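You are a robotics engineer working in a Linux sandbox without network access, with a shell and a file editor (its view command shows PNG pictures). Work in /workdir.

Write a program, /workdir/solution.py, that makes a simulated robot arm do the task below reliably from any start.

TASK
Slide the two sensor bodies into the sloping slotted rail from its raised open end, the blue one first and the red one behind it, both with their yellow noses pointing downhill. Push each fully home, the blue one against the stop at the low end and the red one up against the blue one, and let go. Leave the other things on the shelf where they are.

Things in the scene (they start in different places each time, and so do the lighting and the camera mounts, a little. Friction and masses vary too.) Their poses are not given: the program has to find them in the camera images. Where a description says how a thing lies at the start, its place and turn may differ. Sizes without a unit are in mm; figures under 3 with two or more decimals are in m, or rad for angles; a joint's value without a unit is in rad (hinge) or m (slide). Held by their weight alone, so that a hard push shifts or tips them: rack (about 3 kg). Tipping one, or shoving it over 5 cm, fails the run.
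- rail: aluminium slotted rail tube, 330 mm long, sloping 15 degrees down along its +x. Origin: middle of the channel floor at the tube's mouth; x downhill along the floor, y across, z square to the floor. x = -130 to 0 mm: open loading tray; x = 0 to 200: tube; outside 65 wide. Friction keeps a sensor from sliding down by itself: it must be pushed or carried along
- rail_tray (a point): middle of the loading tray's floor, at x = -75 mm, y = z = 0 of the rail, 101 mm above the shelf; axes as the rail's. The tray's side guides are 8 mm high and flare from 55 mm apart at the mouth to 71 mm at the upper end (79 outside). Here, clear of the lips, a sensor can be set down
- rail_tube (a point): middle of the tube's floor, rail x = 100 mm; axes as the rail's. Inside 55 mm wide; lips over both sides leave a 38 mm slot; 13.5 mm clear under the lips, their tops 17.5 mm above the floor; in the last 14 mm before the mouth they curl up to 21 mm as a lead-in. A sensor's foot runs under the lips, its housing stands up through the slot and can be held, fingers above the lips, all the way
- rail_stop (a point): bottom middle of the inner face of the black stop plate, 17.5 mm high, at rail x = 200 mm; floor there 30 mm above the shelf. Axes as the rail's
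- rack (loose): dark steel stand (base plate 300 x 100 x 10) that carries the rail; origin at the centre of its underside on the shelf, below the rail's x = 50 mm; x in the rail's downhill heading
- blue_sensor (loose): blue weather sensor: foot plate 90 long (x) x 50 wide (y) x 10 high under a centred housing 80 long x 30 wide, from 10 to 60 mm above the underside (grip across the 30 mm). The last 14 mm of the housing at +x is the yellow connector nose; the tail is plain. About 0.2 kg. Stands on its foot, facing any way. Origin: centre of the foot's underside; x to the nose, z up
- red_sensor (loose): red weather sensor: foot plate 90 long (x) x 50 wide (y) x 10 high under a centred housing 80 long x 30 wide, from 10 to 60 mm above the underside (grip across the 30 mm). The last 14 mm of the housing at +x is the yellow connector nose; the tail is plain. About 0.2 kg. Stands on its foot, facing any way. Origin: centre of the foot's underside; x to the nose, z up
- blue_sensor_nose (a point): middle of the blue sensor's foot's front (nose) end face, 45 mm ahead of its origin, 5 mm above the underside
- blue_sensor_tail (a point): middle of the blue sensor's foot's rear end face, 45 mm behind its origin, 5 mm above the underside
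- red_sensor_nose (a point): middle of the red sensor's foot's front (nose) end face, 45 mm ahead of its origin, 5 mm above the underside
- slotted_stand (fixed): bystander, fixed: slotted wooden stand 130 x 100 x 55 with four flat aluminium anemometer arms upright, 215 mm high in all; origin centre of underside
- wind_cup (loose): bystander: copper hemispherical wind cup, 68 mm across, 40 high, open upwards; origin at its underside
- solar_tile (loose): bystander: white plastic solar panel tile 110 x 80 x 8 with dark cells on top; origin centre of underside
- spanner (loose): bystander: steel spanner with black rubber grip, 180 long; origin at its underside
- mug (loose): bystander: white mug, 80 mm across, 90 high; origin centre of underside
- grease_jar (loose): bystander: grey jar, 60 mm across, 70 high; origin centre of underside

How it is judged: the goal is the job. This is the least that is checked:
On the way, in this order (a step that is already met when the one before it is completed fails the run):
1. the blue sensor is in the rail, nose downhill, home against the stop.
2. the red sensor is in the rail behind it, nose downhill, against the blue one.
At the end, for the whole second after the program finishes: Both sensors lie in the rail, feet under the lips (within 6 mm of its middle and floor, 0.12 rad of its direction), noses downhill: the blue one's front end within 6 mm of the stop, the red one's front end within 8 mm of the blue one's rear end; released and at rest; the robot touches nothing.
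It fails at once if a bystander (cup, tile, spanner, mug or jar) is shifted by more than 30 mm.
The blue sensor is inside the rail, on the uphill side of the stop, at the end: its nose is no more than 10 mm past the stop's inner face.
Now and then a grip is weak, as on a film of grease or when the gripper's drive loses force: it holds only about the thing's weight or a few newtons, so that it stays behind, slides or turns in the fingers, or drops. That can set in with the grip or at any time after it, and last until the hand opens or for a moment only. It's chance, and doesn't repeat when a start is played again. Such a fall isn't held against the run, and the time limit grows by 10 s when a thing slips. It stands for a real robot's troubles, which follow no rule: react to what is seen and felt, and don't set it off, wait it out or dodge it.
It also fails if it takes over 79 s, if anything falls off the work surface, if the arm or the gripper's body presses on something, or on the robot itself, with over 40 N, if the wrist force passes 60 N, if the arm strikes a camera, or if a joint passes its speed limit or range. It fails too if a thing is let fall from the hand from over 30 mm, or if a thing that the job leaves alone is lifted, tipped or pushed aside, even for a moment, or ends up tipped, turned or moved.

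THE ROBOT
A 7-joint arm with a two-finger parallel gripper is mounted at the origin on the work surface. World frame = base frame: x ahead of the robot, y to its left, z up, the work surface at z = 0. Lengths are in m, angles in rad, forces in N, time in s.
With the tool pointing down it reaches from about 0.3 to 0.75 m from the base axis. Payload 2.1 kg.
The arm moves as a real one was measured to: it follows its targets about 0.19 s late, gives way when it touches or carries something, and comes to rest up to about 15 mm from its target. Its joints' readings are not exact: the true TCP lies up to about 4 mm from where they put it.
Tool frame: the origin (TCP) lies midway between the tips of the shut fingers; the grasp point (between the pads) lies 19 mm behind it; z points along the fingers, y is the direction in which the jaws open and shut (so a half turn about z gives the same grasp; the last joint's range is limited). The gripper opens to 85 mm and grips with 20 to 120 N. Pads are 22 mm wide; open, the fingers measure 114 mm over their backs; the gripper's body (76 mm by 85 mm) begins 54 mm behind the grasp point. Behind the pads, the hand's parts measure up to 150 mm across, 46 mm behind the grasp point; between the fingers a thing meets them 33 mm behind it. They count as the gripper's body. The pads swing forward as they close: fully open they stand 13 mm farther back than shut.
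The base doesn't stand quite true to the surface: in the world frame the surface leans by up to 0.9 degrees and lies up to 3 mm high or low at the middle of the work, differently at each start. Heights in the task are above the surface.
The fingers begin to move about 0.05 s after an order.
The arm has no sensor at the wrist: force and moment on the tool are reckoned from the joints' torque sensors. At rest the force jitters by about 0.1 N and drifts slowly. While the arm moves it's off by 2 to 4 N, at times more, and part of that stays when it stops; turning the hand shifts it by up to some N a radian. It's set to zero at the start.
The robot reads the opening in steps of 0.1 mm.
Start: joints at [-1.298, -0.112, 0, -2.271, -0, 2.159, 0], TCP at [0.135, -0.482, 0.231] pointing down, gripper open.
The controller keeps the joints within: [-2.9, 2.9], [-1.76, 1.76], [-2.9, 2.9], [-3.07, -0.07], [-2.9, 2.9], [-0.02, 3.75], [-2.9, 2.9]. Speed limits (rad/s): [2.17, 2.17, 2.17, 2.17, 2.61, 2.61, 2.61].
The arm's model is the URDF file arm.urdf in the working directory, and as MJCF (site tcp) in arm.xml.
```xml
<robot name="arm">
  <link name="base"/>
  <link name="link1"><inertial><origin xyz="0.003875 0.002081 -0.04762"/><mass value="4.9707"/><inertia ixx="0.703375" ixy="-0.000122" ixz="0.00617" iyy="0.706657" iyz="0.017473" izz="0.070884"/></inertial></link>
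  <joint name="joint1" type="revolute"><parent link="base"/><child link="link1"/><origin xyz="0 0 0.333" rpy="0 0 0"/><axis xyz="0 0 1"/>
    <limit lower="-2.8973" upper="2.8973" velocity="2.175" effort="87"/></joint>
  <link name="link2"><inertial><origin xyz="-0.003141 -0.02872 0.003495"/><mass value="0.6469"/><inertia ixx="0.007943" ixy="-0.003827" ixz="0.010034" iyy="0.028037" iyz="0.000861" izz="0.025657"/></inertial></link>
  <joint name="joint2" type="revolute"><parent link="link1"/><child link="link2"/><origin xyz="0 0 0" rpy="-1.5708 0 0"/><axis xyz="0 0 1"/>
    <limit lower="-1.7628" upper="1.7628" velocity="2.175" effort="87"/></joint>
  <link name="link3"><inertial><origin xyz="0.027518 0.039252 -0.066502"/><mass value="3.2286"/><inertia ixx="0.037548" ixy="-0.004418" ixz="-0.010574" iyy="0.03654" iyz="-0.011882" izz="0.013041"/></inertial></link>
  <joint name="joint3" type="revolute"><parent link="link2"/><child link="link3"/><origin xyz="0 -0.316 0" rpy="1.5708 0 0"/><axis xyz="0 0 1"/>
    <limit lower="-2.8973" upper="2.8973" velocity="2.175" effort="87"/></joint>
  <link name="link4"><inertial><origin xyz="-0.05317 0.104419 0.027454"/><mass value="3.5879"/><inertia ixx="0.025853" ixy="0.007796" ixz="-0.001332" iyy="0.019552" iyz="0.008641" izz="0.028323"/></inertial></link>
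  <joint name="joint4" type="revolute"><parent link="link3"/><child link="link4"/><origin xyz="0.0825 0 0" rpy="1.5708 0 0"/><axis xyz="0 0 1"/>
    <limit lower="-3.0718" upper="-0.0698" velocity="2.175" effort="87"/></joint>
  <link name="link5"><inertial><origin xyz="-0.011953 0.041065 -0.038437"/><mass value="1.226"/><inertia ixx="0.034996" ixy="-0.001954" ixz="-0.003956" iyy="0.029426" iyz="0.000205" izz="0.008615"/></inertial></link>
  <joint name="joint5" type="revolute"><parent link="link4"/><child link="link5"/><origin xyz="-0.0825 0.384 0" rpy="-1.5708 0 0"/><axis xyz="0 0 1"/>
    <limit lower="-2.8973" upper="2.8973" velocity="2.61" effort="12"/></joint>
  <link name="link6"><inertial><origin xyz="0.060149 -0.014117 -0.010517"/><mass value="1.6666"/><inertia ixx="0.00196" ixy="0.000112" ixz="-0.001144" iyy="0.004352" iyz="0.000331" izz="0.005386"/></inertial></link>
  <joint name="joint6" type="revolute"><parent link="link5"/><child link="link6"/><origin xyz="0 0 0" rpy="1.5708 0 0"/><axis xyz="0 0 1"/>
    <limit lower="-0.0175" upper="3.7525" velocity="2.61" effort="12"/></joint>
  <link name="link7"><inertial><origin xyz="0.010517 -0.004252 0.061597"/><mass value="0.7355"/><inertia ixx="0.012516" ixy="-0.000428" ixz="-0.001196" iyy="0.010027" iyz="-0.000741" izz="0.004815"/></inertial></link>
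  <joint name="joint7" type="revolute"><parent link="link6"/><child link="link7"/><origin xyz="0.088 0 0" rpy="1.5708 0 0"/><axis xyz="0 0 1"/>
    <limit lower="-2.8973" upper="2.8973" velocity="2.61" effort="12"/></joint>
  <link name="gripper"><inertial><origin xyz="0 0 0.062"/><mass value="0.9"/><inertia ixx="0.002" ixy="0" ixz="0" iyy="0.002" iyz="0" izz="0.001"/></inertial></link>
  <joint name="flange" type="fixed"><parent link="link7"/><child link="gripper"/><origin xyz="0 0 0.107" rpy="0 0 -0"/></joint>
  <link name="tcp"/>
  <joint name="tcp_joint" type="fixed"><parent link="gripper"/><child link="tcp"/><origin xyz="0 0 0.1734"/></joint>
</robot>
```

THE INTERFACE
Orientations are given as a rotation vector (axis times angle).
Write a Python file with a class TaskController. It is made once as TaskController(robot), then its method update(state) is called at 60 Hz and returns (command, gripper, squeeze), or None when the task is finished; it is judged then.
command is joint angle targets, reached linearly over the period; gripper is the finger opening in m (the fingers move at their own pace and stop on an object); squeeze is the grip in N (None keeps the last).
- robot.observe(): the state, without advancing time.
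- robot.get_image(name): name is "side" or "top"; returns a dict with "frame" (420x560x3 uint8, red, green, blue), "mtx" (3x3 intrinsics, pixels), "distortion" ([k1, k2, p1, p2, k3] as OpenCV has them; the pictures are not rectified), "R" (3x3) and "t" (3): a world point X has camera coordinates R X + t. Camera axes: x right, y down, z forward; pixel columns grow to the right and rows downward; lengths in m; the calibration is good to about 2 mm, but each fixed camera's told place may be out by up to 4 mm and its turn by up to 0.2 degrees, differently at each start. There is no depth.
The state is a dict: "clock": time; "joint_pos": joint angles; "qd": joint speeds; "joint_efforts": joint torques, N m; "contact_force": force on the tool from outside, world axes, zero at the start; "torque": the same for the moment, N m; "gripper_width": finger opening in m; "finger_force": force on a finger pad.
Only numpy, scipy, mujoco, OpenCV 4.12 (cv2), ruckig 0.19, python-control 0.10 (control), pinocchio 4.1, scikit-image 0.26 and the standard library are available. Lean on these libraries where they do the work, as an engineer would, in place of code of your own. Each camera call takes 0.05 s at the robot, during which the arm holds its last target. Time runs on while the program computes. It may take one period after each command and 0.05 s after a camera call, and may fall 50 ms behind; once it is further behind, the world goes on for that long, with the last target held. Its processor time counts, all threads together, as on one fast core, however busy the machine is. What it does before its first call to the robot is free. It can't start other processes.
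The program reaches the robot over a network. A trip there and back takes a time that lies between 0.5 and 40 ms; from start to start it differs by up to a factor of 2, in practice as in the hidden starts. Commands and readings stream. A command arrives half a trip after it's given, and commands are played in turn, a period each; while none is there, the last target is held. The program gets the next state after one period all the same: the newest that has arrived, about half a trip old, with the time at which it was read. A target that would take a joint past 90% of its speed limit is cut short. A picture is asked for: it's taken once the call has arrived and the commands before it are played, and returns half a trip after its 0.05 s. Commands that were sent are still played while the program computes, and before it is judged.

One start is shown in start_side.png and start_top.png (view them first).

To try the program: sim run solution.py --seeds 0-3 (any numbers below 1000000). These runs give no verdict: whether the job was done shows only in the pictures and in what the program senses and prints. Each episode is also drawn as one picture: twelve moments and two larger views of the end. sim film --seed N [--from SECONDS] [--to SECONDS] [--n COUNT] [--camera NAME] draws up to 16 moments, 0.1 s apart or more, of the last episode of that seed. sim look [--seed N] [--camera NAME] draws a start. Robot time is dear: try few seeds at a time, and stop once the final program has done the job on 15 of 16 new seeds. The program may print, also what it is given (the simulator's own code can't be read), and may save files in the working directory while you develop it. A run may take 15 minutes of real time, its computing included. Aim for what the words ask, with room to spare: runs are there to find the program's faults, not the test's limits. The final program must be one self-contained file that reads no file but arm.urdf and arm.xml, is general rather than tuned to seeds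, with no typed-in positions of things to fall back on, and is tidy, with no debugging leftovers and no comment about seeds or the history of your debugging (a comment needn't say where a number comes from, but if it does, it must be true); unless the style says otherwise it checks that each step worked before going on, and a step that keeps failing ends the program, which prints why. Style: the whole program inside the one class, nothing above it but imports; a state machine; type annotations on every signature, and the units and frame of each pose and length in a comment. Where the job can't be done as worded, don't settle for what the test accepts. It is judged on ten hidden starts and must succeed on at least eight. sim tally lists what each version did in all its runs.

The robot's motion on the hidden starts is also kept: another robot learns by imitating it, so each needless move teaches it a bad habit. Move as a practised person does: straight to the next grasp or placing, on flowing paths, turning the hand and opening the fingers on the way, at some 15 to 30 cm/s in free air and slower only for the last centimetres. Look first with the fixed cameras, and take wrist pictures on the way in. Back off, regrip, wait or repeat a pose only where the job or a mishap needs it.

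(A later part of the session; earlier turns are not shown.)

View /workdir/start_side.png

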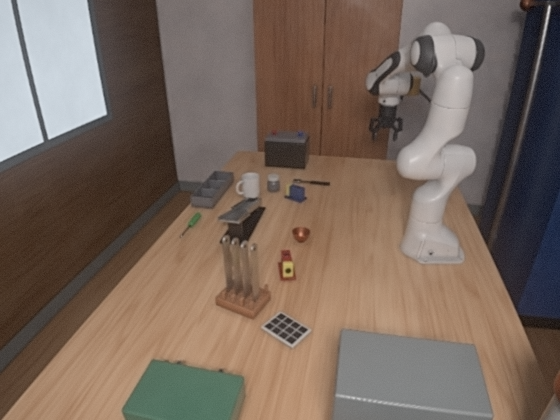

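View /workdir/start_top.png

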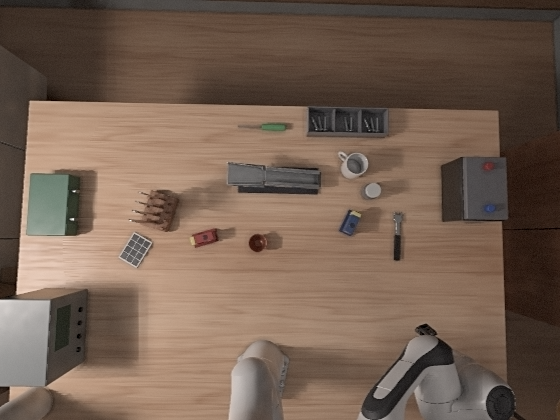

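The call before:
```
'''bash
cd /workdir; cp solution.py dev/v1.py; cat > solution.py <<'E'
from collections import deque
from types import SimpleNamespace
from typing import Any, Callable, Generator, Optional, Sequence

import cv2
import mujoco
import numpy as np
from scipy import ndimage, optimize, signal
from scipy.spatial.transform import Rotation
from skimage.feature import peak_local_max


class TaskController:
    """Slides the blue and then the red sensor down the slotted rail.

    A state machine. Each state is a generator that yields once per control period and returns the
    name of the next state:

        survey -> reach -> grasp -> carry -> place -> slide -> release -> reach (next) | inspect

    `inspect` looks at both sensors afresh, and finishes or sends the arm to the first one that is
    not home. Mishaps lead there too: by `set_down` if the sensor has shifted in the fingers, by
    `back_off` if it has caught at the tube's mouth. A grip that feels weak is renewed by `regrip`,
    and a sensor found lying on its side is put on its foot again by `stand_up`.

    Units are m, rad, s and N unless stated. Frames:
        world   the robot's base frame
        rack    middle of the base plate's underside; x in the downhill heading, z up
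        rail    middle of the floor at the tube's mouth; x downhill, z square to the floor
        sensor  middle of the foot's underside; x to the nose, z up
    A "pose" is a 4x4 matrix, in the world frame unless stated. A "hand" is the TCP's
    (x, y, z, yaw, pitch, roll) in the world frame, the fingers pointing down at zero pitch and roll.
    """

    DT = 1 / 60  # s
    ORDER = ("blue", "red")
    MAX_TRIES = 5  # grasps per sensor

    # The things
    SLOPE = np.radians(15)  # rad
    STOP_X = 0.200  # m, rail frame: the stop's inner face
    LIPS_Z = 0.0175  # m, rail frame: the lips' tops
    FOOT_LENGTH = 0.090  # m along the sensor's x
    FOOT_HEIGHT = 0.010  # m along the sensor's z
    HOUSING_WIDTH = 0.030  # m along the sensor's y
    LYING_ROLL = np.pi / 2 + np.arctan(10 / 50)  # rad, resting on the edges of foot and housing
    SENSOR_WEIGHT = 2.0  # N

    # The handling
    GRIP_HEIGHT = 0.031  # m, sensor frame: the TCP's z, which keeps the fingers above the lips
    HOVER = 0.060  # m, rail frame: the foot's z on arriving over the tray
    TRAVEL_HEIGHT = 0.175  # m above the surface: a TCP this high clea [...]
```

View /tmp/m.png

View /tmp/m2.png

```text
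rack [(153, 0.54), (151, 0.56), (155, 0.56), (121, 0.78), (197, 0.79), (2, 0.79)]
rackmargin [(151, 0.18), (168, 0.21), (132, 0.22), (165, 0.39), (9, 0.4), (175, 0.42)]
bgain [(190, 31.74), (120, 32.17), (149, 38.71), (142, 149.24), (1, 149.62), (189, 156.53)]
bnose [(21, 0.42), (11, 0.42), (117, 0.43), (130, 0.8), (131, 0.81), (150, 0.84)]
bratio [(190, 0.35), (100, 0.53), (154, 0.63), (186, 0.93), (128, 0.94), (133, 0.94)]
bothernose [(132, -0.44), (196, -0.36), (160, -0.34), (112, 0.49), (9, 0.49), (109, 0.55)]
bn [(0, 2.0), (1, 2.0), (2, 2.0), (197, 2.0), (198, 2.0), (199, 2.0)]
rgain [(169, 101.31), (165, 114.23), (158, 119.83), (157, 311.59), (187, 329.42), (154, 344.57)]
rnose [(122, 0.43), (17, 0.45), (155, 0.45), (189, 0.71), (12, 0.73), (154, 0.76)]
rratio [(0, 0.75), (130, 0.79), (18, 0.8), (115, 0.97), (141, 0.97), (186, 0.98)]
rothernose [(133, -0.35), (183, -0.31), (159, -0.31), (180, 0.72), (124, 0.72), (156, 0.72)]
rn [(3, 2.0), (2, 2.0), (5, 2.0), (194, 4.0), (193, 4.0), (199, 4.0)]
t [(107, 0.4), (15, 0.45), (173, 0.46), (136, 0.82), (0, 0.84), (134, 0.92)]
[[  4.      0.      0.016]
 [ 14.      0.016   0.   ]
 [ 21.     -0.012   0.   ]
 [106.      0.016   0.   ]
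 [108.     -0.016   0.   ]
 [116.      0.     -0.004]
 [126.      0.016   0.   ]
 [130.      0.004   0.   ]
 [135.      0.012   0.   ]
 [151.     -0.016   0.   ]
 [169.      0.      0.016]
 [177.     -0.016   0.   ]
 [185.      0.008   0.   ]
 [196.      0.016   0.   ]]
```

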